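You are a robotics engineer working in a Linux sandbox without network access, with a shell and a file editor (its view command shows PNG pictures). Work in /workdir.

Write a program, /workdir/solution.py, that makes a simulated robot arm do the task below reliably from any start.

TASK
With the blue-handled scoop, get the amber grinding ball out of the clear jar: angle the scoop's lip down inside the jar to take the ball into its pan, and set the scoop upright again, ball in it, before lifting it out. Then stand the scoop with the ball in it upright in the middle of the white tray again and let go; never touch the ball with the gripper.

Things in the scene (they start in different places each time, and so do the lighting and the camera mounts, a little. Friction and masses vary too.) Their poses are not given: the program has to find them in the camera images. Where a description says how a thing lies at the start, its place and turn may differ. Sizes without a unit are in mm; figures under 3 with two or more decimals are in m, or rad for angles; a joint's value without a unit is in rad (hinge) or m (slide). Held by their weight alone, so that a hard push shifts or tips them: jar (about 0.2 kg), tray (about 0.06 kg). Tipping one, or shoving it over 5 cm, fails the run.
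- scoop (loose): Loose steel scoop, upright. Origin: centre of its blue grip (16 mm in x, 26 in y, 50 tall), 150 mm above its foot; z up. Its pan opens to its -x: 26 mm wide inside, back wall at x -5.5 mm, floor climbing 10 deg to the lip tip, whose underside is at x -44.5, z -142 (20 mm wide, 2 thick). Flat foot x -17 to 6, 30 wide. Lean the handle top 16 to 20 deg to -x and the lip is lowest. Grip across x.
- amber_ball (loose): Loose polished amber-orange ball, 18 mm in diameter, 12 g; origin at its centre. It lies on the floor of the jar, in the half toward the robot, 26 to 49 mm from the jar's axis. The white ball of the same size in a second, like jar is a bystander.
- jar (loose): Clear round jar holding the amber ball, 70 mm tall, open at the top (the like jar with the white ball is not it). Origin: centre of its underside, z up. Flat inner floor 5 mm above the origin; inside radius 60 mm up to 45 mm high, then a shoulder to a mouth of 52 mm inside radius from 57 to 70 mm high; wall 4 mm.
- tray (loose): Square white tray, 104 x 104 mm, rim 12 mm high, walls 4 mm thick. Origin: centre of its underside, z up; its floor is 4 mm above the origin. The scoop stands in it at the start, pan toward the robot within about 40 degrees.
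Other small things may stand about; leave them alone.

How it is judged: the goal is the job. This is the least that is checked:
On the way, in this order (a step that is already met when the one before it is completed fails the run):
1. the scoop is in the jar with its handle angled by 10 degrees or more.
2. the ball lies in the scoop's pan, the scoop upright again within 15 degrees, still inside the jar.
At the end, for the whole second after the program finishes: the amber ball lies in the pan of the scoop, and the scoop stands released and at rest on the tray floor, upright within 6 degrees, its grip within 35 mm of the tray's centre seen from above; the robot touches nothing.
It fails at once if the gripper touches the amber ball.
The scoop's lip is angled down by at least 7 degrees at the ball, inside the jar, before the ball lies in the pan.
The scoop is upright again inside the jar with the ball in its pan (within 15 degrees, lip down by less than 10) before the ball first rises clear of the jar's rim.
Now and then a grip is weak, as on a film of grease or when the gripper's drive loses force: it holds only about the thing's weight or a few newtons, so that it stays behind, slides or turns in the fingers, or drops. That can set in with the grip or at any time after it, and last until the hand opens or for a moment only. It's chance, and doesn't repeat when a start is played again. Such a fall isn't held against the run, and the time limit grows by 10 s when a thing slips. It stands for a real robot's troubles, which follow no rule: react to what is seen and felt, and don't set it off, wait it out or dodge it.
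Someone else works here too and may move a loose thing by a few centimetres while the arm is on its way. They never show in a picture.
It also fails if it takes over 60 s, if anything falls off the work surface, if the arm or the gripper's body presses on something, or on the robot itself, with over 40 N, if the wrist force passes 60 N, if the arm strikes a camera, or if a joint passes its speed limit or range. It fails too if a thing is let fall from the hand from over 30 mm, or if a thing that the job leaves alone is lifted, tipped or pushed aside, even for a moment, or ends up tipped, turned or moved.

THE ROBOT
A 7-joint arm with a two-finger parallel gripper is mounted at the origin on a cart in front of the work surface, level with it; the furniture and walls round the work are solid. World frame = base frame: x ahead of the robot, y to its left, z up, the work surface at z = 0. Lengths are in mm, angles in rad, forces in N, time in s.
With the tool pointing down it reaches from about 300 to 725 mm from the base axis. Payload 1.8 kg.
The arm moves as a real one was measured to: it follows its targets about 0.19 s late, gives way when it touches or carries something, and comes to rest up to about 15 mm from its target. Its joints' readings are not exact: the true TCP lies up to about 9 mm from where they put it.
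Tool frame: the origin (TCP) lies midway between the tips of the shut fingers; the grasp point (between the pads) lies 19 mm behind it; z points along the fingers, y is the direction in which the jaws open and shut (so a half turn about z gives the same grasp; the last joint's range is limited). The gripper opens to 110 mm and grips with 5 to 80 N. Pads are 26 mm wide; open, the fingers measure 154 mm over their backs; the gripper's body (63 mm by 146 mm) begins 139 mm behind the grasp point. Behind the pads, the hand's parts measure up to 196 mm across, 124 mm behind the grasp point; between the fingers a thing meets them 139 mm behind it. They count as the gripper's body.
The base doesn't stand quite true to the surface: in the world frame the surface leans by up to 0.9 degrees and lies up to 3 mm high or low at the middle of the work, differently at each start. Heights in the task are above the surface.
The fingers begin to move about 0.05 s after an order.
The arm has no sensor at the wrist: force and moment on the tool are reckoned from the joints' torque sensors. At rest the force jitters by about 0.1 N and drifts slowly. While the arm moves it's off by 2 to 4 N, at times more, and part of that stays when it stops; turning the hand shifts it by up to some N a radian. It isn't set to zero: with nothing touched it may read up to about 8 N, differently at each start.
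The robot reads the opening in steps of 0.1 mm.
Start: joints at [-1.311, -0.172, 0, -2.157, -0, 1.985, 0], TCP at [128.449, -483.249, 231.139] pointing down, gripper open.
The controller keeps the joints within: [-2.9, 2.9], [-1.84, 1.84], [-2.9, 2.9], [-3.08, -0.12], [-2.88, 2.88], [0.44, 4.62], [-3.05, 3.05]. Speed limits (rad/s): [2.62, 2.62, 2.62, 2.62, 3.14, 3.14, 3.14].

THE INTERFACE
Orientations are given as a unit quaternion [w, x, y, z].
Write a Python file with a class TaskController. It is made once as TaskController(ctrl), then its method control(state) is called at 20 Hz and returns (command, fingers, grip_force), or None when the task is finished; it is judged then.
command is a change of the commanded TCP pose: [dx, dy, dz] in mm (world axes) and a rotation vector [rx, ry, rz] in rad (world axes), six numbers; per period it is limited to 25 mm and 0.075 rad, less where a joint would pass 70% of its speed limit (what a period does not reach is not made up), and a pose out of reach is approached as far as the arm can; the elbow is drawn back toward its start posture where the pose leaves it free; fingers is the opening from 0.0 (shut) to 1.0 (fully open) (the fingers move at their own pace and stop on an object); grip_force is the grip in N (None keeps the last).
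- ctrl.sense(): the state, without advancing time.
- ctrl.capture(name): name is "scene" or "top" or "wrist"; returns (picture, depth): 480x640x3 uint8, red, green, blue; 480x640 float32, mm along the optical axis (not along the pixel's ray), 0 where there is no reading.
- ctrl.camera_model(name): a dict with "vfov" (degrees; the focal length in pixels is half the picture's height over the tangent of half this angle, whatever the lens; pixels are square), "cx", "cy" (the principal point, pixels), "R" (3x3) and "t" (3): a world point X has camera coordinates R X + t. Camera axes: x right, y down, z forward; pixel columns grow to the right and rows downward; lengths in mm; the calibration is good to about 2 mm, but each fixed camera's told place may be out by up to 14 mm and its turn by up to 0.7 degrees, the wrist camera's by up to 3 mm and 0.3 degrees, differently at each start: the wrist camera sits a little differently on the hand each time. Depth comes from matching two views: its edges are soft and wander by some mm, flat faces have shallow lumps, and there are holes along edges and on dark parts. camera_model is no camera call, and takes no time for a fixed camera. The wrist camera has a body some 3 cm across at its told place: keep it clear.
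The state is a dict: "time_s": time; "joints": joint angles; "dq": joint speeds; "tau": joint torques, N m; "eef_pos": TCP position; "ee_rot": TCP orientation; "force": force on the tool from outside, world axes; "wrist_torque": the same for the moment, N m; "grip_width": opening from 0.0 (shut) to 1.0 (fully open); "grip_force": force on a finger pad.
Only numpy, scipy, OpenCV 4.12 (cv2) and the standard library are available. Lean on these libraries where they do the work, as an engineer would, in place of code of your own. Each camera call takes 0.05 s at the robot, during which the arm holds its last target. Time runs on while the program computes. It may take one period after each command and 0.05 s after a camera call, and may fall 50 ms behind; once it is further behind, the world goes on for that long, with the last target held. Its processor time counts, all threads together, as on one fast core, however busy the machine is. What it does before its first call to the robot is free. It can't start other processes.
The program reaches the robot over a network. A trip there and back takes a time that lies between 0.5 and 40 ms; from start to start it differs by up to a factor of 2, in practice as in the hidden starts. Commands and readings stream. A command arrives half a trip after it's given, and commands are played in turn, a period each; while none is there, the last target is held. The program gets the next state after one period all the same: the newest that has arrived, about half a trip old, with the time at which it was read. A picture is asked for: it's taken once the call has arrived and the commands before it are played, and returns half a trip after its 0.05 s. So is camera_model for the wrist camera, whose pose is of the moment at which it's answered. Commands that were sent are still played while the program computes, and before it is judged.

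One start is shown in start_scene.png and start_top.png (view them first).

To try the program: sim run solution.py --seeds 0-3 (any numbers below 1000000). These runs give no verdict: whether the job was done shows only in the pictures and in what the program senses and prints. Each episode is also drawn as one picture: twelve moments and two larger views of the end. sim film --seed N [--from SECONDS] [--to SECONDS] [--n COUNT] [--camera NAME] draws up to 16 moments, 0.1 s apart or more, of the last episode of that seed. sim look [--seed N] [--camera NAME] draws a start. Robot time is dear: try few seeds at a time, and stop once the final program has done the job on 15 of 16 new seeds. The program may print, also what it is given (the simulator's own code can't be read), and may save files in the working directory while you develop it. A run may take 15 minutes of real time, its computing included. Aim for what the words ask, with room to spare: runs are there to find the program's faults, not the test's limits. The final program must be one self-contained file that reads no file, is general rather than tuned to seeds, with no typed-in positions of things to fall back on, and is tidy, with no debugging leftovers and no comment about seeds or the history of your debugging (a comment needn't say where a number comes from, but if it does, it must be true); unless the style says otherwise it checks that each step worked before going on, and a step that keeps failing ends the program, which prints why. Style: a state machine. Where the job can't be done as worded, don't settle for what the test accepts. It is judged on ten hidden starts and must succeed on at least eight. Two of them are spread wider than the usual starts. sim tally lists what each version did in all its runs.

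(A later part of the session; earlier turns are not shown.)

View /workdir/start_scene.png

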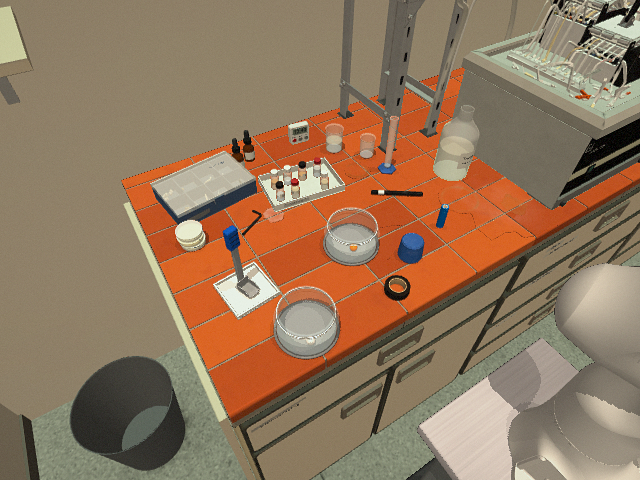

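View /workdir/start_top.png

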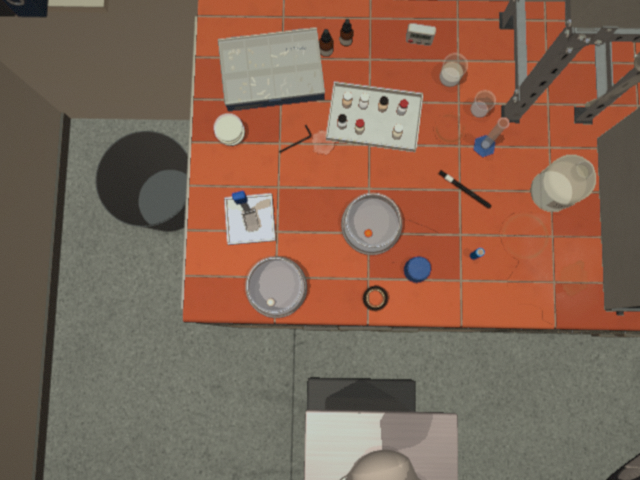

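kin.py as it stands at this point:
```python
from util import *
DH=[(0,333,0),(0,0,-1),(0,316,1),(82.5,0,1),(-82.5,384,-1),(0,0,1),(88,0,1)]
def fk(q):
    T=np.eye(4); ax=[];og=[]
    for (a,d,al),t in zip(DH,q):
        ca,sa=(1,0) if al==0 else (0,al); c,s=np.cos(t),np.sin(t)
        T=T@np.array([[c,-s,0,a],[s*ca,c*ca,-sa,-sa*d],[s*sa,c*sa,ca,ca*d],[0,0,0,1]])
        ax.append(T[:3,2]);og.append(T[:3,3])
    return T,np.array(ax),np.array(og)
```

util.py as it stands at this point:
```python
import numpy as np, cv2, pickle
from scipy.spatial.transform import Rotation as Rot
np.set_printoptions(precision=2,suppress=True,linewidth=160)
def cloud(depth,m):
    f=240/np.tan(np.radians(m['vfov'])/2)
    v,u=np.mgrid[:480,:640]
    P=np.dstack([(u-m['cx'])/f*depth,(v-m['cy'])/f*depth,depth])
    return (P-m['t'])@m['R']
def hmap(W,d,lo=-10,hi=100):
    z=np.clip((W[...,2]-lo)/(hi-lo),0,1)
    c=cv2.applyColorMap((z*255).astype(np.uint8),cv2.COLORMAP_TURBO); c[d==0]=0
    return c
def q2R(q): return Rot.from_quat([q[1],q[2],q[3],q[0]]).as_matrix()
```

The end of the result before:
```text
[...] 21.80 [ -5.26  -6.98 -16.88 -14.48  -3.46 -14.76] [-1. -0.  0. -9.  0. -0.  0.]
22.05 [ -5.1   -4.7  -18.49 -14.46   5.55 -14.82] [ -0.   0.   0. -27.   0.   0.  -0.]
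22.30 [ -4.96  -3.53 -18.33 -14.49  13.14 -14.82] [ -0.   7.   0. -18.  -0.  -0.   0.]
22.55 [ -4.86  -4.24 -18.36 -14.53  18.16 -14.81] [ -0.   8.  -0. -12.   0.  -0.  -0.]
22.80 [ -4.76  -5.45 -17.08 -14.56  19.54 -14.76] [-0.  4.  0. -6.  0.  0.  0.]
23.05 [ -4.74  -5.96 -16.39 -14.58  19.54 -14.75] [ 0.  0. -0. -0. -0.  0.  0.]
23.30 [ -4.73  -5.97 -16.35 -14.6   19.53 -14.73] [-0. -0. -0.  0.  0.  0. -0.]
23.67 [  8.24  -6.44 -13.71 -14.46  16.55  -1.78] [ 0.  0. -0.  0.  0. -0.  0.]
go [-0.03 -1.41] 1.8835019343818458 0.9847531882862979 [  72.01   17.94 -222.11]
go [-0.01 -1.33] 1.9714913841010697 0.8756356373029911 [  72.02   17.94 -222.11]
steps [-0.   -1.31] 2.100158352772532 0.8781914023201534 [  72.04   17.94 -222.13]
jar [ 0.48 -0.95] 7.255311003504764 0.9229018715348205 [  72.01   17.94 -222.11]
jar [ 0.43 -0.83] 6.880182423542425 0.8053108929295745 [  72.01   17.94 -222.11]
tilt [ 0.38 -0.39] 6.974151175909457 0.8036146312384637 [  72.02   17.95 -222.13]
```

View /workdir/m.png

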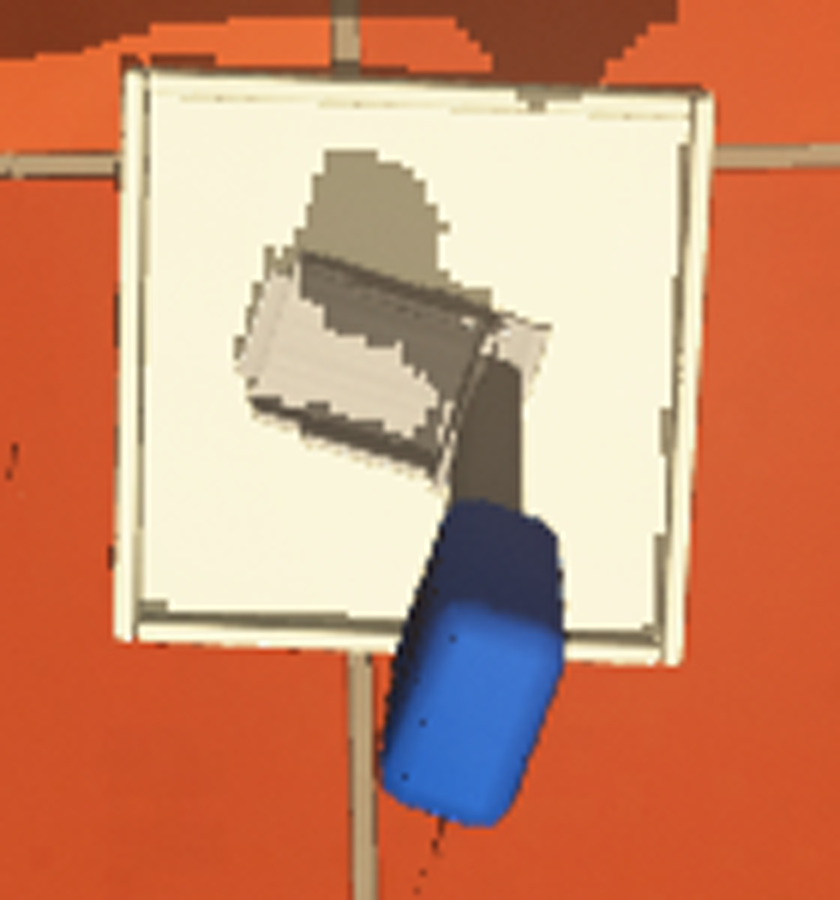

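```bash
cd /workdir; cat > armsim.py <<'E'
"""Own offline model of the arm, fitted to logs."""
from kin import *
import mujoco
IN=[(4.97,(0.003875,0.002081,-0.04762),(0.70337,0.70661,0.009117)),(0.647,(-0.003141,-0.02872,0.003495),(0.00796,0.0281,0.026)),(3.2286,(0.0275,0.03925,-0.0665),(0.03724,0.036155,0.01083)),(3.588,(-0.05317,0.1044,0.02745),(0.02585,0.01955,0.02832)),(1.226,(-0.01195,0.041,-0.0384),(0.03555,0.02947,0.008627)),(1.667,(0.06015,-0.0141,-0.0105),(0.001964,0.004354,0.005433)),(1.9,(0.004,0,0.13),(0.022,0.02,0.007))]
x='<mujoco><option timestep="0.002" gravity="0 0 0" integrator="implicitfast"/><worldbody>'
for (a,d,al),(m,c,I) in zip(DH,IN):
    pos=(a/1e3,-al*d/1e3,(0 if al else d/1e3))
    x+=f'<body pos="{pos[0]} {pos[1]} {pos[2]}" euler="{al*90} 0 0"><joint axis="0 0 1"/><inertial mass="{m}" pos="{c[0]} {c[1]} {c[2]}" diaginertia="{I[0]} {I[1]} {I[2]}"/>'
x+='</body>'*7+'</worldbody></mujoco>'
M=mujoco.MjModel.from_xml_string(x)
Q0=np.array([-1.311,-0.172,0,-2.157,0,1.985,0])
def tcp(q,L=348.3):
    T,ax,og=fk(q);p=T[:3,3]+T[:3,2]*L
    return p,T[:3,:3],np.vstack([np.cross(ax,p-og).T/1e3,ax.T])
def ik(q,p,R,kn):
    for i in range(3):
        pp,RR,J=tcp(q);Jp=np.linalg.pinv(J)
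        q=q+Jp@np.r_[(p-pp)/1e3,Rot.from_matrix(R@RR.T).as_rotvec()]
        if i==0:q=q+kn*(np.eye(7)-Jp@J)@(Q0-q)
    return q
P0=dict(kx=750,kr=15,dx=37,dr=2,kq=1.,dq=1.,arm=.2,kn=.05,delay=.03,f0=.5,f1=1.2,f2=.5,f3=1.3,f4=.7,f5=.4,f6=.4)
KQ=np.array([40,30,50,25,35,25,10.]);DQ=np.array([4,6,5,5,3,2,1.])
class Arm:
    def __init__(s,P,q):
        s.P=P;M.dof_frictionloss[:]=[P[f'f{i}'] for i in range(7)];M.dof_armature[:]=P['arm'];M.dof_solimp[:,:2]=.99;M.dof_solref[:,0]=.005
        s.d=mujoco.MjData(M);s.d.qpos[:]=q;s.qd=q.copy();s.ts=[-1,0];s.qs=[q.copy(),q.copy()];s.ext=None
    def send(s,p,R):
        s.qd=ik(s.qd,p,R,s.P['kn']);t=s.d.time+s.P['delay']
        if t>s.ts[-1]+1e-6:s.ts.append(t);s.qs.append(s.qs[-1])
        s.ts.append(s.ts[-1]+.05);s.qs.append(s.qd.copy());s.ts=s.ts[-8:];s.qs=s.qs[-8:]
    def run(s,T):
        P=s.P;d=s.d
        n=int(round((T-d.time)/.002))
        if n<=0:return
        J=tcp(d.qpos,107)[2]
        K=J.T@np.diag([P['kx']]*3+[P['kr']]*3)@J+np.diag(KQ*P['kq']);D=J.T@np.diag([P['dx']]*3+[P['dr']]*3)@J+np.diag(DQ*P['dq'])
        tt=d.time+.002*np.arange(n);Q=np.array(s.qs);QD=np.array([np.interp(tt,s.ts,Q[:,j]) for j in range(7)]).T
        for i in range(n):
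            d.qfrc_applied[:]=K@(QD[i]-d.qpos)-D@d.qvel+(s.ext(d) if s.ext else 0)
            mujoco.mj_step(M,d)
def replay(P,log):
    a=Arm(P,log[0][0]['joints']);out=[]
    for st,p,R,tag in log:
        a.run(st['time_s']);pp,RR,_=tcp(a.d.qpos)
        out.append(np.r_[pp-st['eef_pos'],200*Rot.from_matrix(RR@q2R(st['ee_rot']).T).as_rotvec(),30*(a.d.qpos[2]-st['joints'][2])])
        a.send(p,R)
    return np.array(out)
if __name__=='__main__':
    from scipy.optimize import least_squares
    from multiprocessing import Pool
    log,_=pickle.load(open('d/p1.pkl','rb'))
    print(np.sqrt((replay(P0,log)**2).mean(0)))
    ks=list(P0);x0=np.array([P0[k] for k in ks])
    def f(u):return np.r_[replay(dict(zip(ks,x0*np.exp(u))),log).ravel(),u*4]
    pool=Pool(4)
    def jac(u):
        r=pool.map(f,[u]+[u+.03*e for e in np.eye(len(u))]);return ((np.array(r[1:])-r[0])/.03).T
    r=least_squares(f,np.zeros(len(ks)),jac,loss='soft_l1',max_nfev=20)
    P=dict(zip(ks,x0*np.exp(r.x)));print({k:round(float(v),3) for k,v in P.items()});print(np.sqrt((replay(P,log)**2).mean(0)))
    pickle.dump(P,open('d/P.pkl','wb'))
E
export OMP_NUM_THREADS=1 OPENBLAS_NUM_THREADS=1; time python3 armsim.py
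```

```text
[ 5.11  8.49  3.57  2.77  1.76  4.45 18.57]
{'kx': 780.085, 'kr': 22.55, 'dx': 98.966, 'dr': 3.856, 'kq': 1.152, 'dq': 0.898, 'arm': 0.306, 'kn': 0.0, 'delay': 0.079, 'f0': 0.071, 'f1': 2.268, 'f2': 0.083, 'f3': 1.716, 'f4': 1.786, 'f5': 1.272, 'f6': 0.483}
[ 3.31  3.36  2.09  1.91  0.86  1.9  15.31]

real	2m20.750s
user	7m3.018s
sys	0m0.265s
```

```bash
cd /workdir; export OMP_NUM_THREADS=1 OPENBLAS_NUM_THREADS=1; sed -i 's/@(Q0-q)/@((Q0-q)*np.eye(7)[2])/; s/kn=.05,delay=.03,f0=.5,f1=1.2,f2=.5,f3=1.3,f4=.7,f5=.4,f6=.4/kn=.1,delay=.06,f0=.4,f1=1.8,f2=.5,f3=1.7,f4=1.2,f5=1,f6=.4/; s/dx=37,dr=2/dx=70,dr=3/' armsim.py; time python3 armsim.py; python3 -c "
from armsim import *
log,_=pickle.load(open('d/p1.pkl','rb'));P=pickle.load(open('d/P.pkl','rb'))
r=replay(P,log)
for i in range(0,len(log),10):print('%.2f'%log[i][0]['time_s'],r[i],log[i][0]['joints'][[0,2]])
"
```

```text
[3.34 3.63 1.95 0.94 1.44 0.73 1.56]
{'kx': 222.193, 'kr': 4.802, 'dx': 35.433, 'dr': 1.029, 'kq': 0.389, 'dq': 0.581, 'arm': 0.119, 'kn': 0.051, 'delay': 0.032, 'f0': 0.367, 'f1': 0.498, 'f2': 0.404, 'f3': 0.532, 'f4': 0.393, 'f5': 0.302, 'f6': 0.141}
[2.21 0.89 1.5  0.56 0.62 0.51 0.41]
0.00 [-0. -0. -0. -0.  0. -0.  0.] [-1.31  0.  ]
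0.57 [-1.28  1.81  0.91  0.52 -0.04  0.03 -0.16] [-1.29  0.02]
1.07 [ 0.5   2.13  1.53  1.83 -0.25 -0.36 -0.33] [-1.16  0.12]
1.57 [ 0.4   2.76  3.15  0.78 -0.09 -0.71 -0.25] [-0.93  0.24]
2.07 [-2.21 -0.5  -0.45 -1.3  -0.53 -1.84 -0.04] [-0.75  0.3 ]
2.57 [-3.44 -0.53  1.6  -3.08 -0.72 -0.23  0.35] [-0.67  0.27]
3.07 [-2.57  0.3   0.99 -0.21 -1.47  0.16  0.23] [-0.53  0.23]
3.57 [-2.54 -0.07  1.25  0.03 -1.33  0.51  0.15] [-0.37  0.21]
4.07 [-2.39 -0.77  1.16  0.31 -1.06  0.6  -0.01] [-0.25  0.19]
4.57 [-2.69 -1.01  0.94  0.45 -0.79  0.14 -0.22] [-0.18  0.18]
5.07 [-2.78 -0.25  0.82  0.36 -0.69 -0.2  -0.35] [-0.15  0.15]
5.57 [-2.7  -0.43  0.97  0.42 -0.75 -0.23 -0.45] [-0.12  0.13]
6.18 [-2.65 -0.07  0.2   0.57 -0.46 -0.13 -0.48] [-0.1   0.11]
6.68 [-0.76 -0.21  2.79  0.55 -0.53 -0.19 -0.49] [-0.08  0.1 ]
7.18 [-1.31 -0.12  0.43  0.47  0.15 -0.03 -0.46] [-0.07  0.08]
7.68 [-1.34 -0.15  0.41  0.47  0.17  0.01 -0.42] [-0.06  0.07]
8.30 [-1.55 -0.16  0.36  0.47  0.29  0.04 -0.37] [-0.05  0.06]
8.80 [-1.2  -0.13  0.7   0.53  0.01  0.02 -0.32] [-0.04  0.05]
9.30 [-3.38 -0.15  1.06  0.52 -0.39 -0.02 -0.26] [-0.03  0.05]
9.80 [-3.44 -0.19  0.82  0.54 -0.29 -0.02 -0.21] [-0.03  0.04]
10.30 [-3.36 -0.22  0.78  0.51 -0.28  0.03 -0.15] [-0.02  0.04]
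10.80 [-3.32 -0.26  0.82  0.48 -0.3   0.09 -0.1 ] [-0.02  0.03]
11.30 [-3.31 -0.28  0.82  0.45 -0.31  0.15 -0.06] [-0.02  0.03]
11.80 [-2.06 -0.29  1.94  0.43 -0.81  0.21 -0.01] [-0.01  0.03]
12.30 [-0.15 -0.28  1.41  0.43 -0.82  0.27  0.02] [-0.01  0.02]
12.80 [-0.24 -0.31  1.75  0.39 -0.94  0.32  0.05] [-0.01  0.02]
13.30 [-0.32 -0.33  1.68  0.34 -0.9   0.38  0.08] [-0.01  0.02]
13.80 [-0.34 -0.24  1.66  0.32 -0.89  0.45  0.07] [-0.    0.02]
14.30 [-0.36  0.12  1.65  0.29 -0.89  0.57  0.07] [0.01 0.02]
14.80 [-0.4   0.24  1.62  0.27 -0.87  0.46  0.07] [0.02 0.02]
15.30 [-0.4   0.15  1.61  0.25 -0.87  0.44  0.07] [0.02 0.02]
15.80 [-0.4  -0.1   1.6   0.21 -0.87  0.38  0.06] [0.02 0.02]
16.30 [-0.41 -0.11  1.59  0.18 -0.87  0.36  0.06] [0.02 0.02]
16.80 [-0.43 -0.44  1.57  0.15 -0.86  0.27  0.05] [0.02 0.01]
17.30 [-0.44 -0.57  1.55  0.25 -0.85  0.15  0.03] [ 0.02 -0.  ]
17.80 [-0.47 -0.44  1.54  0.29 -0.84 -0.32  0.04] [ 0.02 -0.01]
18.30 [-0.48 -0.7   1.5   0.25 -0.83 -0.32  0.04] [ 0.02 -0.01]
18.80 [-0.46 -0.91  1.6   0.21 -0.87 -0.31  0.03] [ 0.02 -0.01]
19.30 [-0.42 -1.11  1.93  0.17 -0.98 -0.3   0.03] [ 0.02 -0.01]
19.80 [-0.86 -1.29  2.34  0.13 -0.88 -0.29  0.02] [ 0.02 -0.01]
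20.30 [-2.41 -1.5   2.44  0.08 -0.24 -0.27  0.02] [ 0.02 -0.01]
20.80 [-2.47 -1.58  2.45  0.04 -0.26 -0.22  0.02] [ 0.02 -0.01]
21.30 [-2.48 -1.64  2.44  0.01 -0.25 -0.16  0.02] [ 0.02 -0.01]
21.80 [-2.68 -1.7   2.23 -0.04 -0.16 -0.08  0.02] [ 0.02 -0.01]
22.30 [-1.97 -1.68  1.75 -0.07 -0.04  0.    0.01] [ 0.02 -0.01]
22.80 [-1.82 -1.72  1.42 -0.1   0.06  0.07  0.01] [ 0.02 -0.01]
23.30 [-1.83 -1.84  1.37 -0.14  0.07  0.12  0.01] [ 0.02 -0.01]
23.92 [-1.87 -0.69  1.33 -0.19  0.08  0.62  0.06] [ 0.02 -0.  ]
24.42 [-2.44 -1.53  0.51 -0.29  0.39  0.38 -0.18] [0.08 0.06]
24.92 [-2.15 -0.42  1.55 -0.22 -1.08 -0.56 -0.41] [0.17 0.12]
25.42 [-2.93 -0.52  1.17  0.31 -0.55 -0.75 -0.7 ] [0.27 0.16]
25.92 [-3.6   0.06  0.77  0.39 -0.25 -0.18 -0.6 ] [0.3  0.15]
26.42 [-3.19 -0.61  0.8   0.43 -0.29 -0.46 -0.61] [0.32 0.13]
27.03 [-3.59 -0.45 -0.49  0.24  0.13 -0.36 -0.6 ] [0.34 0.11]
27.53 [-1.5   0.45  2.95  0.25 -0.23 -0.39 -0.55] [0.36 0.09]
28.03 [-1.37  0.6  -0.44  0.05  0.31 -0.39 -0.48] [0.37 0.08]
28.53 [-1.55  0.69 -0.45  0.1   0.4  -0.36 -0.4 ] [0.38 0.06]
29.15 [-4.87 -0.14  0.57 -0.28  1.01  0.51 -0.34] [0.4  0.06]
29.65 [ 0.04 -1.74  2.36 -1.35 -0.87  0.36 -0.44] [0.46 0.06]
30.15 [-3.1  -0.9   1.97  0.23 -0.54 -1.24 -0.63] [0.47 0.07]
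30.65 [-3.52 -1.09  1.83  0.22 -0.33 -1.22 -0.63] [0.47 0.07]
31.27 [-3.54 -0.79  1.94  0.29 -0.32 -1.03 -0.64] [0.47 0.07]
31.77 [-2.64 -0.19  1.44  0.21 -0.1  -0.38 -0.72] [0.47 0.07]
32.27 [-2.28  0.17  0.87  0.13  0.15  0.2  -0.8 ] [0.47 0.07]
32.77 [-2.36  0.19  0.99  0.14  0.2   0.69 -0.87] [0.48 0.07]
33.27 [-2.34  0.2   0.96  0.12  0.17  0.72 -0.92] [0.48 0.07]
33.77 [-2.29  0.24  0.98  0.13  0.13  0.73 -0.97] [0.48 0.07]
34.27 [-2.28  0.29  0.97  0.13  0.1   0.73 -1.01] [0.49 0.07]
34.77 [-2.28  0.36  0.97  0.12  0.06  0.75 -1.04] [0.49 0.07]

real	1m46.074s
user	5m0.305s
sys	0m0.253s
```

```bash
cd /workdir; export OMP_NUM_THREADS=1 OPENBLAS_NUM_THREADS=1; cat > tune.py <<'E'
from armsim import *
import itertools
from multiprocessing import Pool
P=pickle.load(open('d/P.pkl','rb'))
KX=np.diag([750,750,750,15,15,15.]);KQ2=np.diag(KQ*1.3);F=np.array([1.2,1.7,1.3,1.8,1.3,1.0,.5])
def down(yaw): return Rot.from_euler('z',yaw)*Rot.from_euler('x',np.pi)
def trial(c,seed,verbose=False):
    rng=np.random.default_rng(seed);PP=dict(P)
    for i in range(7):PP[f'f{i}']*=rng.uniform(.75,1.3)
    PP['delay']=rng.uniform(.03,.07)
    ctr=np.array([rng.uniform(400,600),rng.uniform(-50,300),0]);a=np.arctan2(ctr[1],ctr[0])+rng.uniform(-1.4,1.4);u=-np.array([np.cos(a),np.sin(a),0])
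    sg=1 if a<np.arctan2(ctr[1],ctr[0]) else -1
    R0=down(a+sg*np.pi/2);lip=R0.inv().apply(44*u+[0,0,-125]);axis=np.cross([0,0,1],u)
    way=[(ctr+15*u+[0,0,100],0,0,0),(ctr+15*u+[0,0,45],0,1,0),(ctr+12*u+[0,0,12],.33,1.5,.4),(ctr+12*u+[0,0,5],.33,1,.3),(ctr+59*u+[0,0,5],.33,2.5,.3),(ctr+58*u+[0,0,18],0,2.5,.5),(ctr+25*u+[0,0,22],0,1,.3),(ctr+25*u+[0,0,100],0,1,.5)]
    ref=[];seg=[]
    for k,(w0,w1) in enumerate(zip(way,way[1:])):
        n=int(w1[2]*20)
        for i in range(1,n+1+int(w1[3]*20)):
            s=min(i/n,1);s=s*s*(3-2*s);R=Rot.from_rotvec(axis*(w0[1]+s*(w1[1]-w0[1])))*R0
            ref.append((w0[0]+s*(w1[0]-w0[0])-R.apply(lip),R));seg.append(k)
    q=Q0.copy();q[0]=np.arctan2(ctr[1],ctr[0]);q[6]=-sg*1.5
    p=way[0][0]-R0.apply(lip)
    for i in range(20):q=ik(q,p,R0.as_matrix(),.1)
    arm=Arm(PP,q);bias=rng.normal(0,.1,7)*[1,2,1,2,.5,.5,.1];arm.ext=lambda d:bias
    ref=[(p,R0)]*20+ref;seg=[-1]*20+seg
    I=np.zeros(6);E=[];L=c['lag'];eprev=np.zeros(6)
    g=lambda i:ref[min(max(i,0),len(ref)-1)]
    diff=lambda a,b:np.r_[(a[0]-b[0])/1e3,(a[1]*b[1].inv()).as_rotvec()]
    for i in range(len(ref)):
        arm.run(i*.05);q=arm.d.qpos.copy();pp,RR,J=tcp(q);Rm=Rot.from_matrix(RR)
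        r=g(i-L);e=diff(r,(pp,Rm))
        E.append(np.r_[(r[0]+r[1].apply(lip))-(pp+Rm.apply(lip)),np.degrees(e[3:])@axis])
        E[-1][:3]=E[-1][:3]@np.array([u,axis,[0,0,1]]).T
        v=diff(g(i-L+c['vl']+1),g(i-L+c['vl']-1))/.1
        Jf=tcp(q,107)[2];K=Jf.T@KX@Jf+KQ2;Jp=np.linalg.pinv(J)
        want=Jp@(v+c['ke']*e)
        ff=J@np.linalg.solve(K,c['ff']*F*np.tanh(want/c['v0']))
        I+=c['ki']*.05*e
        o=I+c['kp']*e+ff
        # error of the tip caused by the turn error is taken out by shifting
        o[:3]+=c['kt']*np.cross(e[3:],Rm.apply(lip)/1e3)
        rr=g(i-L+2);o+=v*c['tv']
        arm.send(rr[0]+o[:3]*1e3,(Rot.from_rotvec(o[3:])*rr[1]).as_matrix())
    E=np.array(E);seg=np.array(seg)
    if verbose:
        for i in range(0,len(E),4):print(seg[i],E[i])
    return np.array([abs(E[seg==k]).max(0) for k in (2,3,4)]),np.sqrt((E[seg>=0,:3]**2).mean())
def ev(c):
    r=[trial(c,s) for s in range(6)];return np.mean([a for a,b in r],0),np.mean([b for a,b in r])
if __name__=='__main__':
    b=dict(lag=4,vl=2,ke=3,ff=0,v0=.01,ki=3,kp=.5,kt=0,tv=.1)
    cs=[{},dict(kp=1),dict(kp=1.5,ki=4),dict(kp=1,ki=6),dict(kp=2,ki=6),dict(ff=.8),dict(ff=.8,kp=1),dict(ff=.8,kp=1,ke=1),dict(ff=1,kp=1,ke=1),dict(ff=.8,kp=1,v0=.02),dict(ff=.8,kp=1,v0=.005,ke=1),dict(ff=.8,kp=1,ki=1.5),dict(ff=.8,kp=1,tv=.05),dict(ff=.8,kp=1,tv=.0),dict(ff=.8,kp=1,kt=1),dict(ff=.8,kp=1,vl=3)]
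    for c,(m,r) in zip(cs,Pool(4).map(ev,[{**b,**c} for c in cs])):print(c,'%.2f'%r,m.ravel())
E
time python3 tune.py
```

```text
{} 2.74 [3.69 2.19 4.41 0.93 5.58 4.71 1.86 0.29 3.08 4.65 4.79 1.27]
{'kp': 1} 2.16 [3.3  2.39 3.47 0.7  4.45 4.05 2.72 0.35 2.73 3.69 4.25 1.06]
{'kp': 1.5, 'ki': 4} 2.04 [4.14 3.1  2.15 0.52 3.77 3.43 2.34 0.32 2.92 3.23 4.08 0.89]
{'kp': 1, 'ki': 6} 3.00 [8.45 4.01 5.13 0.89 3.21 3.29 2.7  0.41 3.75 3.49 5.78 1.06]
{'kp': 2, 'ki': 6} 115.29 [ 18.61  12.21   4.89   0.95 265.52 230.9  162.3   22.92 365.64 363.14 439.76  53.97]
{'ff': 0.8} 1.97 [2.65 1.67 1.31 0.43 1.2  2.29 1.47 0.23 2.54 3.12 2.09 0.72]
{'ff': 0.8, 'kp': 1} 1.61 [2.41 1.85 1.7  0.34 1.39 2.11 1.26 0.18 2.42 2.7  2.14 0.67]
{'ff': 0.8, 'kp': 1, 'ke': 1} 1.66 [2.77 1.96 1.84 0.42 1.95 2.36 1.29 0.2  2.72 3.   1.97 0.61]
{'ff': 1, 'kp': 1, 'ke': 1} 1.56 [2.41 1.57 1.54 0.21 1.31 1.89 1.17 0.21 2.36 2.81 1.43 0.51]
{'ff': 0.8, 'kp': 1, 'v0': 0.02} 1.65 [2.63 1.96 1.77 0.37 1.72 2.39 1.46 0.2  2.7  2.8  2.64 0.63]
{'ff': 0.8, 'kp': 1, 'v0': 0.005, 'ke': 1} 1.63 [2.43 1.89 1.74 0.36 1.44 2.1  1.05 0.19 2.25 2.71 1.77 0.67]
{'ff': 0.8, 'kp': 1, 'ki': 1.5} 1.53 [2.31 1.52 1.55 0.4  1.61 1.96 1.21 0.14 2.33 2.32 1.88 0.62]
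{'ff': 0.8, 'kp': 1, 'tv': 0.05} 1.93 [2.74 2.02 1.51 0.53 2.1  2.08 1.22 0.16 2.5  2.68 2.01 0.77]
{'ff': 0.8, 'kp': 1, 'tv': 0.0} 2.33 [2.83 2.1  1.9  0.78 2.56 2.1  1.29 0.15 2.65 2.75 2.04 0.9 ]
{'ff': 0.8, 'kp': 1, 'kt': 1} 1.66 [2.58 1.82 1.68 0.34 1.62 2.03 1.23 0.19 2.4  2.57 2.07 0.66]
{'ff': 0.8, 'kp': 1, 'vl': 3} 1.48 [2.39 1.64 1.63 0.35 1.83 2.06 1.15 0.17 2.49 2.77 2.24 0.68]
WARNING: Nan, Inf or huge value in QACC at DOF 1. The simulation is unstable. Time = 7.1160.

WARNING: Nan, Inf or huge value in QACC at DOF 0. The simulation is unstable. Time = 9.9940.


real	0m38.975s
user	1m36.243s
sys	0m0.138s
```

```bash
cd /workdir; export OMP_NUM_THREADS=1 OPENBLAS_NUM_THREADS=1; rm -f MUJOCO_LOG.TXT; sed -i "s/o+=v\*c\['tv'\]/o+=v*c['tv']+J@np.linalg.solve(K,c['td']*DQ*(Jp@v))/" tune.py; cat > t2.py <<'E'
from tune import *
b=dict(lag=5,vl=3,ke=3,ff=.9,v0=.01,ki=1.5,kp=1,kt=0,tv=.1,td=0)
cs=[{},dict(tv=.13),dict(tv=.16),dict(tv=.05,td=1),dict(tv=.08,td=1),dict(tv=.05,td=1.6),dict(tv=0,td=2),dict(tv=.05,td=1,ke=6),dict(tv=.05,td=1,kp=.6),dict(tv=.05,td=1,kp=1.3),dict(tv=.05,td=1,ki=.7),dict(tv=.05,td=1,ff=1.1),dict(tv=.05,td=1,ff=.7),dict(tv=.05,td=1,v0=.005),dict(tv=.05,td=1,v0=.02,ke=6),dict(tv=.05,td=1,vl=2)]
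for c,(m,r) in zip(cs,Pool(4).map(ev,[{**b,**c} for c in cs])):print(c,'%.2f'%r,m.ravel())
trial({**b,**dict(tv=.08,td=1)},1,True)
E
python3 t2.py
```

```text
{} 1.36 [2.37 1.19 1.43 0.24 1.77 1.86 1.16 0.15 2.31 2.   1.62 0.59]
{'tv': 0.13} 1.20 [2.08 1.18 1.39 0.17 1.66 1.84 1.03 0.16 2.31 1.94 1.63 0.47]
{'tv': 0.16} 1.08 [1.87 1.07 1.43 0.15 1.47 1.65 0.99 0.17 2.35 1.83 1.67 0.34]
{'tv': 0.05, 'td': 1} 1.62 [2.9  1.17 1.54 0.17 1.84 1.89 1.19 0.17 2.5  1.64 1.12 0.48]
{'tv': 0.08, 'td': 1} 1.42 [2.6  1.18 1.34 0.17 1.51 1.76 1.09 0.17 2.44 1.54 1.16 0.35]
{'tv': 0.05, 'td': 1.6} 1.61 [3.09 1.29 1.46 0.18 1.49 1.72 1.22 0.19 2.69 1.47 1.01 0.33]
{'tv': 0, 'td': 2} 1.95 [3.66 1.27 1.92 0.18 1.77 1.86 1.28 0.19 3.01 1.47 1.14 0.37]
{'tv': 0.05, 'td': 1, 'ke': 6} 1.58 [3.06 1.5  1.81 0.16 1.41 1.74 1.06 0.12 2.71 1.23 1.09 0.41]
{'tv': 0.05, 'td': 1, 'kp': 0.6} 1.92 [4.11 1.29 1.78 0.18 2.09 2.14 1.32 0.17 2.77 1.9  1.18 0.51]
{'tv': 0.05, 'td': 1, 'kp': 1.3} 1.47 [2.28 1.24 1.29 0.17 1.66 1.75 1.06 0.16 2.36 1.53 1.12 0.44]
{'tv': 0.05, 'td': 1, 'ki': 0.7} 1.65 [2.23 1.26 1.44 0.16 1.78 1.67 1.28 0.17 2.7  1.51 1.08 0.45]
{'tv': 0.05, 'td': 1, 'ff': 1.1} 1.58 [2.7  1.25 1.3  0.18 1.99 1.57 1.1  0.16 2.55 1.49 0.86 0.29]
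{'tv': 0.05, 'td': 1, 'ff': 0.7} 1.71 [3.48 1.4  2.13 0.19 1.89 2.02 1.35 0.19 2.52 2.21 1.75 0.7 ]
{'tv': 0.05, 'td': 1, 'v0': 0.005} 1.61 [2.79 1.31 1.57 0.18 1.68 1.81 1.03 0.14 2.56 1.57 0.96 0.4 ]
{'tv': 0.05, 'td': 1, 'v0': 0.02, 'ke': 6} 1.60 [3.07 1.34 1.86 0.19 1.51 1.48 1.3  0.17 2.64 1.49 1.36 0.5 ]
{'tv': 0.05, 'td': 1, 'vl': 2} 1.69 [2.88 1.27 1.29 0.22 1.51 1.8  1.24 0.18 2.57 1.69 1.09 0.46]
-1 [ 0. -0. -0. -0.]
-1 [ 0.  0.  0. -0.]
-1 [ 0.    0.01  0.   -0.  ]
-1 [ 0.01  0.02  0.   -0.  ]
-1 [ 0.01  0.02  0.   -0.  ]
0 [ 0.01  0.03  0.01 -0.  ]
0 [ 0.02  0.04  0.01 -0.  ]
0 [ 0.68 -0.48 -3.51 -0.13]
0 [ 1.63 -1.22 -6.16 -0.37]
0 [ 1.32 -1.   -2.9  -0.3 ]
1 [ 0.36 -0.28  1.27 -0.02]
1 [-0.77  0.66  3.22  0.18]
1 [2.07 1.68 2.   0.26]
1 [ 5.83  0.83 -0.03  0.18]
1 [ 4.82 -0.54  0.09 -0.01]
1 [ 2.58 -0.43 -0.35 -0.11]
1 [ 2.32  0.92 -1.31 -0.18]
1 [ 2.44  1.91 -0.8  -0.28]
1 [-0.77  0.69  1.01 -0.15]
1 [-4.51 -1.56  1.72  0.09]
2 [-2.19  1.22  1.69  0.17]
2 [-0.93  2.27  1.3   0.06]
2 [-2.43  0.01 -0.19 -0.05]
2 [-0.21  0.67 -2.28 -0.18]
2 [ 1.4   1.46 -2.06 -0.17]
2 [-2.17 -0.69  0.2   0.13]
3 [-1.28  0.43  0.51  0.07]
3 [-0.2   1.56  0.49  0.12]
3 [-1.66 -1.19  0.51  0.14]
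3 [-1.2  -2.35  0.9   0.1 ]
3 [-0.15 -1.59  1.13  0.12]
3 [-0.73 -1.26  0.64  0.12]
3 [-1.21 -1.42  0.1   0.11]
3 [-0.74 -1.52  0.27  0.11]
3 [-0.88 -0.56  0.65  0.17]
3 [-1.07 -0.97  0.36  0.16]
3 [-0.85 -1.09  0.15  0.1 ]
3 [-0.89 -0.3   0.23  0.09]
3 [-0.82 -0.94  0.11  0.05]
3 [ 0.46 -0.7  -0.   -0.06]
4 [ 0.37 -0.71  0.1   0.02]
4 [-0.01 -0.6   0.22  0.07]
4 [-1.46  0.86  1.18  0.02]
4 [-1.3   1.85  0.64 -0.41]
4 [-2.26  1.84 -1.48 -0.3 ]
4 [-1.98  1.56 -1.68 -0.15]
4 [-1.76  0.75  0.09 -0.14]
4 [-2.43  0.33  0.7  -0.06]
4 [-2.6  -0.04 -0.36 -0.02]
4 [-0.99  0.57 -0.86 -0.11]
4 [ 0.3   1.26 -0.23 -0.12]
4 [ 0.27  0.72  0.26 -0.03]
4 [ 0.97  0.5   0.29 -0.02]
4 [ 1.78  0.63  0.27 -0.01]
4 [ 1.49  0.21  0.32 -0.07]
5 [ 0.83 -0.46  0.31 -0.09]
5 [ 1.87  0.57  0.3  -0.11]
5 [ 0.39  1.65  0.01 -0.06]
5 [-2.06  1.37 -0.74  0.01]
5 [-0.52  1.18 -0.7  -0.07]
5 [1.07 0.95 0.42 0.02]
5 [ 1.9   0.51  1.12 -0.03]
6 [ 0.56 -0.95  1.11 -0.03]
6 [ 0.53 -0.04  2.14  0.05]
6 [-0.24  1.9   7.31  0.37]
6 [-1.62  0.48  6.3   0.47]
6 [-1.43 -0.16  0.1   0.26]
6 [ 0.04  0.29 -3.92 -0.04]
6 [ 0.69 -1.32 -3.93 -0.21]
```

```bash
cd /workdir; export OMP_NUM_THREADS=1 OPENBLAS_NUM_THREADS=1; cat > look1.py <<'E'
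from util import *
log,pics=pickle.load(open('d/p1.pkl','rb'))
n,(im,d),m,st,tag=pics[2]
W=cloud(d,m);k=(d>0)&(abs(W[...,2])<15)&(im[...,0]>1.5*im[...,1].astype(float))&(W[...,0]>360)
P=W[k]
for it in range(5):
    A=np.c_[P[:,:2],np.ones(len(P))];c=np.linalg.lstsq(A,P[:,2],rcond=None)[0];r=P[:,2]-A@c;P=P[abs(r)<3*r.std()]
nrm=np.r_[-c[:2],1];nrm/=np.linalg.norm(nrm)
Rl=Rot.align_vectors([[0,0,1]],[nrm])[0].as_matrix()
L=(W-[545,6,np.dot(c,[545,6,1])])@Rl.T
h=cv2.cvtColor(im,cv2.COLOR_RGB2HSV)
def plot(P,C,i,j,o,s=6,sz=(800,1200)):
    I=np.zeros((sz[1],sz[0],3),np.uint8)+60
    for g in range(-200,200,10):
        cv2.line(I,(int((g-o[0])*s),0),(int((g-o[0])*s),2000),(90,90,90));cv2.line(I,(0,int(sz[1]-(g-o[1])*s)),(2000,int(sz[1]-(g-o[1])*s)),(90,90,90) if g else (0,200,0))
    for p,cc in zip(P,C):cv2.circle(I,(int((p[i]-o[0])*s),int(sz[1]-(p[j]-o[1])*s)),2,[int(x) for x in cc[::-1]],-1)
    return I
k=(d>0)&(abs(L[...,0]+10)<65)&(abs(L[...,1])<65)&(L[...,2]<190)
P=L[k];C=im[k]
P=P@Rot.from_euler('z',.28).as_matrix().T
hc=cv2.applyColorMap(np.clip(P[:,2]*10,0,255).astype(np.uint8)[:,None],cv2.COLORMAP_TURBO)[:,0,::-1]
kk=abs(P[:,1])<20
cv2.imwrite('m.png',np.hstack([plot(P[kk],C[kk],0,2,(-80,-10)),plot(P,hc,0,1,(-80,-100))]))
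E
python3 look1.py
```

View /workdir/m.png

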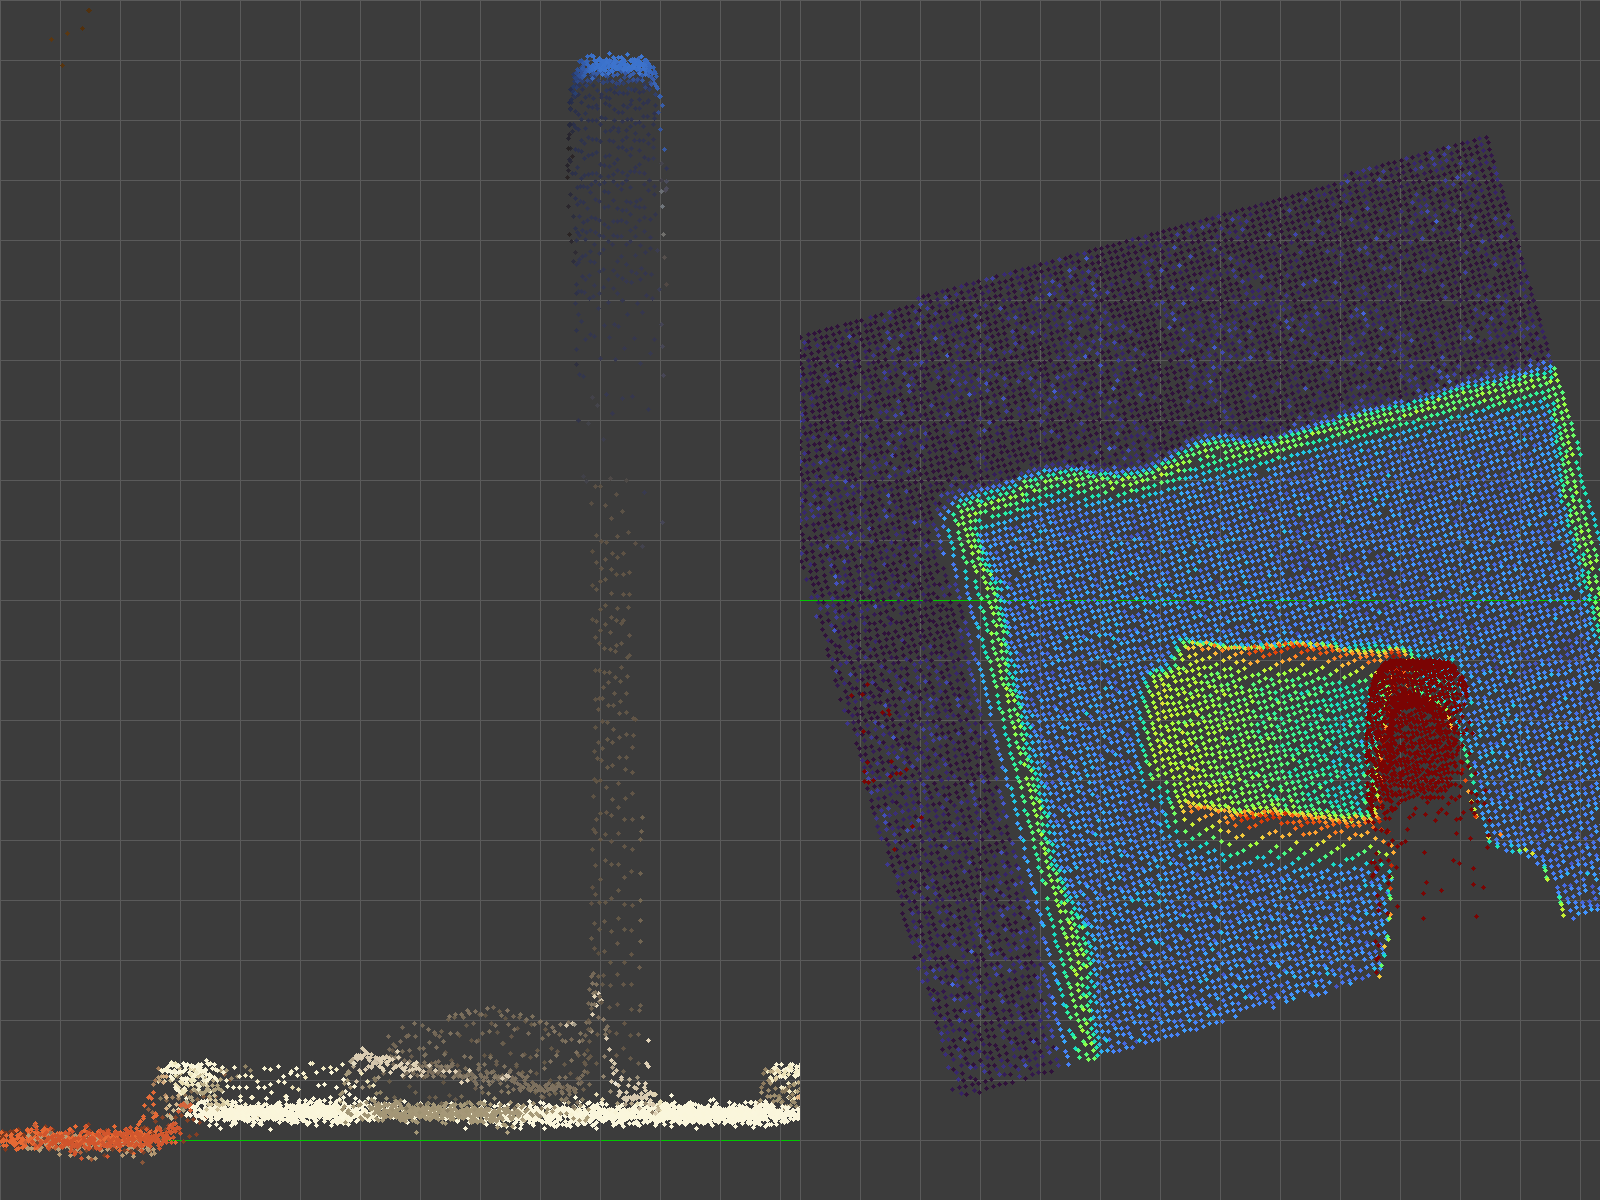

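```bash
cd /workdir; export OMP_NUM_THREADS=1 OPENBLAS_NUM_THREADS=1; cat > base.py <<'E'
from collections import deque
import cv2
import numpy as np
from scipy.optimize import least_squares
from scipy.spatial.transform import Rotation

PERIOD = 0.05
X, Y, Z = np.eye(3)

def pose(rot=np.eye(3), pos=(0, 0, 0)):
    out = np.eye(4)
    out[:3, :3], out[:3, 3] = rot, pos
    return out
def turn(rotvec):
    return Rotation.from_rotvec(rotvec).as_matrix()
def apply(frame, points):
    return np.asarray(points) @ frame[:3, :3].T + frame[:3, 3]
def inv(frame):
    return np.linalg.inv(frame)
def unit(v):
    return v / np.linalg.norm(v)
def offset(to, start):
    return np.r_[to[:3, 3] - start[:3, 3], Rotation.from_matrix(to[:3, :3] @ start[:3, :3].T).as_rotvec()]
def moved(frame, step):
    return pose(turn(step[3:]) @ frame[:3, :3], frame[:3, 3] + step[:3])
def upright(up, x_axis):
    y_axis = unit(np.cross(up, x_axis))
    return np.column_stack([np.cross(y_axis, up), y_axis, up])
def hand_pose(state):
    return pose(Rotation.from_quat(state["ee_rot"], scalar_first=True).as_matrix(), state["eef_pos"])

class Servo:
    LINKS = ((0, .333, 0), (0, 0, -1), (0, .316, 1), (.0825, 0, 1), (-.0825, .384, -1), (0, 0, 1), (.088, 0, 1))
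    FLANGE, TCP = 0.107, 0.3483
    HAND_STIFFNESS = np.diag([750., 750, 750, 15, 15, 15])
    JOINT_STIFFNESS = np.diag([52., 39, 65, 32, 45, 32, 13])
    FRICTION = np.array([1.1, 1.5, 1.2, 1.6, 1.2, 0.9, 0.45])
    SI = np.array([1e-3] * 3 + [1] * 3)
    LAG, KP, KI = 5, 0.8, 1.5
    def __init__(self, state):
        self.command = hand_pose(state)
        self.path = deque([self.command] * (self.LAG + 1), maxlen=self.LAG + 1)
        self.integral = np.zeros(6)
        self.error = np.zeros(6)
    @property
    def goal(self):
        return self.path[-1]
    def jacobians(self, joints):
        frame, axes, origins = np.eye(4), [], []
        for (a, d, twist), angle in zip(self.LINKS, joints):
            frame = frame @ pose(turn(X * twist * np.pi / 2), X * a) @ pose(turn(Z * angle), Z * d)
            axes.append(frame[:3, 2]); origins.append(frame[:3, 3])
        axes, origins = np.array(axes), np.array(origins)
        return [np.vstack([np.cross(axes, origins[-1] + axes[-1] * reach - origins).T, axes.T]) for reach in (self.TCP, self.FLANGE)]
    def step(self, state, goal):
        self.path.append(goal)
        self.error = offset(self.path[0], hand_pose(state))
        error = np.clip(self.error, *np.outer([-1, 1], [6] * 3 + [0.03] * 3))
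        speed = offset(self.path[-2], self.path[-4]) / (2 * PERIOD)
        tcp, flange = self.jacobians(state["joints"])
        stiffness = flange.T @ self.HAND_STIFFNESS @ flange + self.JOINT_STIFFNESS
        wanted = np.linalg.pinv(tcp) @ ((speed + 3 * error) * self.SI)
        friction = tcp @ np.linalg.solve(stiffness, self.FRICTION * np.tanh(wanted / 0.012)) / self.SI
        calm = 1 / (1 + (np.linalg.norm(speed[:3]) / 40) ** 2 + (np.linalg.norm(speed[3:]) / 0.3) ** 2)
        self.integral = np.clip(self.integral + calm * self.KI * PERIOD * error, *np.outer([-1, 1], [15] * 3 + [0.05] * 3))
        step = offset(moved(goal, self.KP * error + self.integral + friction), self.command)
        step /= max(1, np.linalg.norm(step[:3]) / 24.5, np.linalg.norm(step[3:]) / 0.074)
        self.command = moved(self.command, step)
        return step

class View:
    def __init__(self, rgb, depth, model):
        self.rgb, self.depth = rgb, depth
        self.focal = 240 / np.tan(np.radians(model["vfov"]) / 2)
        self.centre = np.array([model["cx"], model["cy"]])
        self.camera = inv(pose(model["R"], model["t"]))
        v, u = np.mgrid[:480, :640].astype(np.float32)
        rays = np.dstack([(u - model["cx"]) / self.focal, (v - model["cy"]) / self.focal, np.ones_like(u)]).astype(np.float32)
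        self.points = cv2.transform(rays * depth[..., None], self.camera[:3])
        self.valid = depth > 0
        hsv = cv2.cvtColor(rgb, cv2.COLOR_RGB2HSV)
        self.blue = cv2.inRange(hsv, (100, 90, 25), (130, 255, 255)) > 0
        self.orange = cv2.inRange(hsv, (3, 130, 50), (26, 255, 255)) > 0
    def surface(self, near, reach=250):
        p = self.points[::5, ::5][self.valid[::5, ::5]].astype(float)
        p = p[(np.hypot(*(p[:, :2] - near[:2]).T) < reach) & (abs(p[:, 2]) < 30)]
        A = np.c_[p[:, :2] - near[:2], np.ones(len(p))]
        c = np.array([0, 0, np.percentile(p[:, 2], 35)])
        for band in (8, 5, 3, 2.5, 2, 2):
            k = abs(A @ c - p[:, 2]) < band
            c = np.linalg.lstsq(A[k], p[k, 2], rcond=None)[0]
        return pose(upright(unit(np.r_[-c[:2], 1]), X), np.r_[near[:2], c[2]])
    def local(self, frame):
        return cv2.transform(self.points, inv(frame)[:3])
    def hit(self, uv, frame, height):
        cam = inv(frame) @ self.camera
        d = np.c_[(np.atleast_2d(uv) - self.centre) / self.focal, np.ones(len(np.atleast_2d(uv)))] @ cam[:3, :3].T
        return cam[:3, 3] + d * ((height - cam[2, 3]) / d[:, 2:])
    def project(self, pts):
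        p = apply(inv(self.camera), pts)
        return p[..., :2] / p[..., 2:] * self.focal + self.centre

def find_jar(view, frame):
    L = view.local(frame)
    p = L[view.valid & (abs(L[..., 2] - 70) < 4) & (np.hypot(L[..., 0], L[..., 1]) < 85)]
    r = least_squares(lambda c: np.hypot(*(p[:, :2] - c).T) - 54, [0, 0], loss='soft_l1')
    return frame @ pose(pos=np.r_[r.x, 0])
def find_ball(view, jar):
    v, u = np.nonzero(view.orange & (view.depth > 260))
    p = view.hit(np.c_[u, v], jar, 14)
    p = p[np.hypot(p[:, 0], p[:, 1]) < 57]
    return np.median(p, 0)
E
cat > probe2_tail.py <<'E'
import pickle
class TaskController:
    def __init__(s, ctrl):
        s.c=ctrl; s.g=None; s.log=[]; s.pics=[]; s.f=1.0; s.tag=''
    def control(s, st):
        s.st=st
        if s.g is None:
            s.sv=Servo(st); s.goal=s.sv.goal; s.g=s.run()
        try: next(s.g)
        except StopIteration:
            pickle.dump((s.log,s.pics),open('d/p2.pkl','wb')); return None
        d=s.sv.step(s.st,s.goal)
        s.log.append((s.st,s.sv.command[:3,3],s.sv.command[:3,:3],s.tag,s.sv.path[0]))
        return d,s.f,50
    def snap(s,n='wrist'):
        a=s.c.capture(n); m=s.c.camera_model(n); s.st=s.c.sense(); s.pics.append((n,a,m,s.st,s.tag)); return View(*a,m)
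    def move(s,T,dur,wait=0,about=np.eye(4)):
        a=s.goal@about; o=offset(T@about,a); n=int(dur*20)
        for i in range(1,n+1):
            u=i/n; u=u*u*(3-2*u); s.goal=moved(a,o*u)@inv(about); yield
        for i in range(int(wait*20)): yield
    def run(s):
        v=s.snap('top'); W=v.points
        g=np.median(W[v.blue&v.valid&(W[...,2]>120)&(W[...,2]<200)&(W[...,0]<720)],0)
        down=lambda yaw:turn(Z*yaw)@turn(X*np.pi)
        s.tag='go'
        yield from s.move(pose(down(0),[400,-150,300]),1.8)
        yield from s.move(pose(down(np.pi/2),[g[0],g[1],215]),2,.6); v=s.snap()
        F=v.surface(g); L=v.local(F); up=F[:3,2]
        top=L[v.blue&v.valid&(L[...,2]>175)&(L[...,2]<185)]; c=top.mean(0); 
        r=np.hypot(L[...,0]-c[0],L[...,1]-c[1]); pan=L[v.valid&(r>20)&(r<40)&(L[...,2]>9)&(L[...,2]<30)&(L[...,0]<c[0]-10)].mean(0)
        xs=unit(np.r_[(c-pan)[:2],0]); print(c,pan,xs)
        S=F@pose(upright(Z,xs),[c[0],c[1],154])
        G=pose(down(np.pi/2),[0,0,-22])
        s.tag='grasp'
        s.f=.6
        yield from s.move(S@pose(pos=Z*60)@G,.6,0)
        yield from s.move(S@G,1,.6); s.snap()
        s.f=0
        for i in range(20): yield
        s.snap()
        G=inv(S)@hand_pose(s.st); print(G, s.st['grip_width']*110)
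        s.tag='lift'
        yield from s.move(pose(pos=Z*100)@S@G,1.2,.5); s.snap()
        s.tag='jar'
        yield from s.move(pose(np.eye(3),[565,250,254])@G,2,.5); v=s.snap()
        J=find_jar(v,v.surface(np.array([555,245,0.]))); J=find_jar(v,J); b=find_ball(v,J); print(J[:3,3],b)
        u=unit(np.r_[b[:2],0]); A=J@pose(upright(Z,-u))
        LIP=pose(pos=[-44.5,0,-142]); about=inv(G)@LIP
        at=lambda r,h,lean:A@pose(turn(-Y*np.radians(lean)),[-r,0,h])@inv(about)
        s.tag='enter'
        yield from s.move(at(20,100,0),.8,.3,about); s.snap()
        yield from s.move(at(15,45,0),.9,0,about)
        yield from s.move(at(10,13,19),1.5,.5,about); s.snap()
        s.tag='touch'
        s.lipz=lambda:(inv(A)@hand_pose(s.st)@about)[:3,3]
        f0=s.st['force'][2]
        for h in np.arange(13,0,-.3):
            s.goal=at(10,h,19); yield
            print('%.1f'%h,s.lipz().round(2),s.st['force'].round(1),s.st['wrist_torque'].round(2))
            if s.st['force'][2]-f0>5: break
        h=s.lipz()[2]; s.tag='hold'
        yield from s.move(at(10,h,19),.1,.6,about); s.snap()
        s.tag='sweep'
        yield from s.move(at(40,h,19),1.6,.3,about); s.snap()
        yield from s.move(at(58,h,19),1.5,.5,about); s.snap(); s.snap('scene')
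        s.tag='right'
        yield from s.move(at(57,h+14,0),2.5,.5,about); s.snap()
        yield from s.move(at(25,h+20,0),1,0,about)
        yield from s.move(at(25,108,0),1.2,.4,about); s.snap()
        s.tag='back'
        yield from s.move(pose(pos=Z*100)@S@G,2.5,.4); s.snap()
        yield from s.move(pose(pos=Z*10)@S@G,1.2,.4); s.snap()
        s.tag='set'
        yield from s.move(pose(pos=Z*-3)@S@G,1.5,.3); s.snap()
        s.f=.6
        for i in range(15): yield
        yield from s.move(pose(pos=Z*80)@S@G,1,.4); s.snap()
E
cat base.py probe2_tail.py > probe2.py; sim run probe2.py --seeds 1
```

```text
seed 1: ran (39.78 s, 0.06 s of it while the program computed)
  peaks (forces smoothed over 0.04 s; joint_speed as a share of its limit): {'wrist_N': 10.93, 'joint_speed': 0.52}
  printed:
    [ 15.09591  -23.823914 178.53491 ] [-11.776605 -19.006065  13.616546] [ 0.98430574 -0.1764716   0.        ]
    [[-5.26398891e-03  9.99985576e-01  1.06681478e-03  3.06089786e-01]
     [ 9.99984968e-01  5.26561650e-03 -1.52862547e-03  2.43611477e+00]
     [-1.53422086e-03  1.05875208e-03 -9.99998263e-01 -2.21301278e+01]
     [ 0.00000000e+00  0.00000000e+00  0.00000000e+00  1.00000000e+00]] 14.390588235294118
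    [540.16738132 296.85536825   3.9659327 ] [-2.43997161 13.033554   14.        ]
    13.0 [-8.74  0.92 14.44] [-0.2  4.6 -2.3] [1.14 0.42 0.33]
    12.7 [-8.55  0.57 14.18] [ 0.2  4.2 -2.7] [1.12 0.37 0.31]
    12.4 [-8.47  0.41 14.05] [-0.1  4.2 -2.9] [1.07 0.38 0.32]
    12.1 [-8.53  0.4  14.05] [ 0.3  4.3 -2.8] [1.09 0.35 0.34]
    11.8 [-8.53  0.4  14.07] [ 0.2  4.5 -2.8] [1.11 0.35 0.33]
    11.5 [-8.49  0.41 14.06] [ 0.   4.3 -2.6] [1.11 0.35 0.32]
    11.2 [-8.48  0.48 13.99] [ 0.3  4.2 -2.4] [1.1  0.35 0.32]
    10.9 [-8.59  0.49 13.82] [ 0.2  4.2 -2.5] [1.09 0.35 0.32]
    10.6 [-8.86  0.56 13.54] [-0.2  4.6 -2.1] [1.07 0.29 0.36]
    10.3 [-9.25  0.75 13.13] [-0.   5.1 -2.1] [1.09 0.28 0.4 ]
    10.0 [-9.61  1.05 12.63] [ 0.2  5.1 -2.1] [1.11 0.29 0.39]
    9.7 [-9.76  1.4  12.12] [ 0.3  4.6 -1.6] [1.12 0.3  0.33]
    9.4 [-9.62  1.58 11.6 ] [ 0.1  4.7 -2.5] [1.18 0.43 0.31]
    9.1 [-9.4   1.41 11.09] [ 0.8  4.8 -2.8] [1.18 0.44 0.32]
    8.8 [-9.17  0.98 10.63] [ 0.8  4.5 -2.3] [1.16 0.35 0.33]
    8.5 [-8.94  0.48 10.24] [ 1.3  4.7 -2.3] [1.1  0.27 0.38]
    8.2 [-8.77  0.09  9.91] [ 1.3  4.3 -2.5] [1.08 0.27 0.36]
    7.9 [-8.72 -0.02  9.65] [ 1.3  4.5 -2.4] [1.09 0.27 0.39]
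    7.6 [-8.85  0.12  9.46] [ 1.1  4.7 -2.5] [1.07 0.27 0.38]
    7.3 [-9.34  0.3   9.31] [ 0.9  4.5 -3. ] [1.08 0.31 0.37]
    7.0 [-9.92  0.49  9.15] [ 1.1  4.8 -2.7] [1.1  0.27 0.41]
    6.7 [-10.36   0.62   8.95] [ 1.2  5.7 -2.2] [1.12 0.24 0.48]
    6.4 [-10.27   0.78   8.75] [ 1.   5.8 -1.8] [1.12 0.21 0.48]
    6.1 [-9.7   0.94  8.53] [ 1.3  5.4 -1.9] [1.12 0.25 0.46]
    5.8 [-9.15  0.96  8.22] [ 0.4  5.7 -1.8] [1.17 0.35 0.41]
    5.5 [-8.82  0.77  7.81] [-0.1  5.3 -2.3] [1.16 0.4  0.38]
    5.2 [-8.78  0.35  7.31] [ 0.5  5.3 -2.2] [1.1  0.3  0.43]
    4.9 [-9.08  0.03  6.74] [ 0.6  4.8 -2.5] [1.07 0.28 0.4 ]
    4.6 [-9.49 -0.05  6.48] [ 1.1  3.8 -0.1] [0.62 0.21 0.33]
    4.3 [-9.83  0.15  6.53] [1.2 3.5 0. ] [0.6  0.21 0.32]
    4.0 [-9.87  0.35  6.53] [ 0.8  3.2 -0.1] [0.75 0.3  0.25]
    3.7 [-9.82  0.63  6.55] [ 1.   3.5 -0.2] [0.87 0.34 0.27]
    3.4 [-9.81  0.82  6.51] [0.5 3.2 0.2] [0.8  0.41 0.21]
    3.1 [-9.82  0.84  6.45] [0.3 3.6 1.3] [0.72 0.41 0.22]
    2.8 [-9.73  0.89  6.4 ] [-0.1  3.5  1.6] [0.69 0.46 0.22]
    2.5 [-9.65  1.01  6.4 ] [-0.2  3.6  1.9] [0.71 0.52 0.2 ]
    2.2 [-9.61  1.09  6.4 ] [-0.3  3.8  2. ] [0.71 0.55 0.19]
    1.9 [-9.66  1.07  6.36] [-0.2  3.6  2.2] [0.64 0.56 0.2 ]
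    1.6 [-9.65  1.08  6.35] [-0.1  3.7  2.7] [0.56 0.54 0.2 ]
seed 1 drawn, picture: /workdir/pics/film_4_1.png
1 run
```

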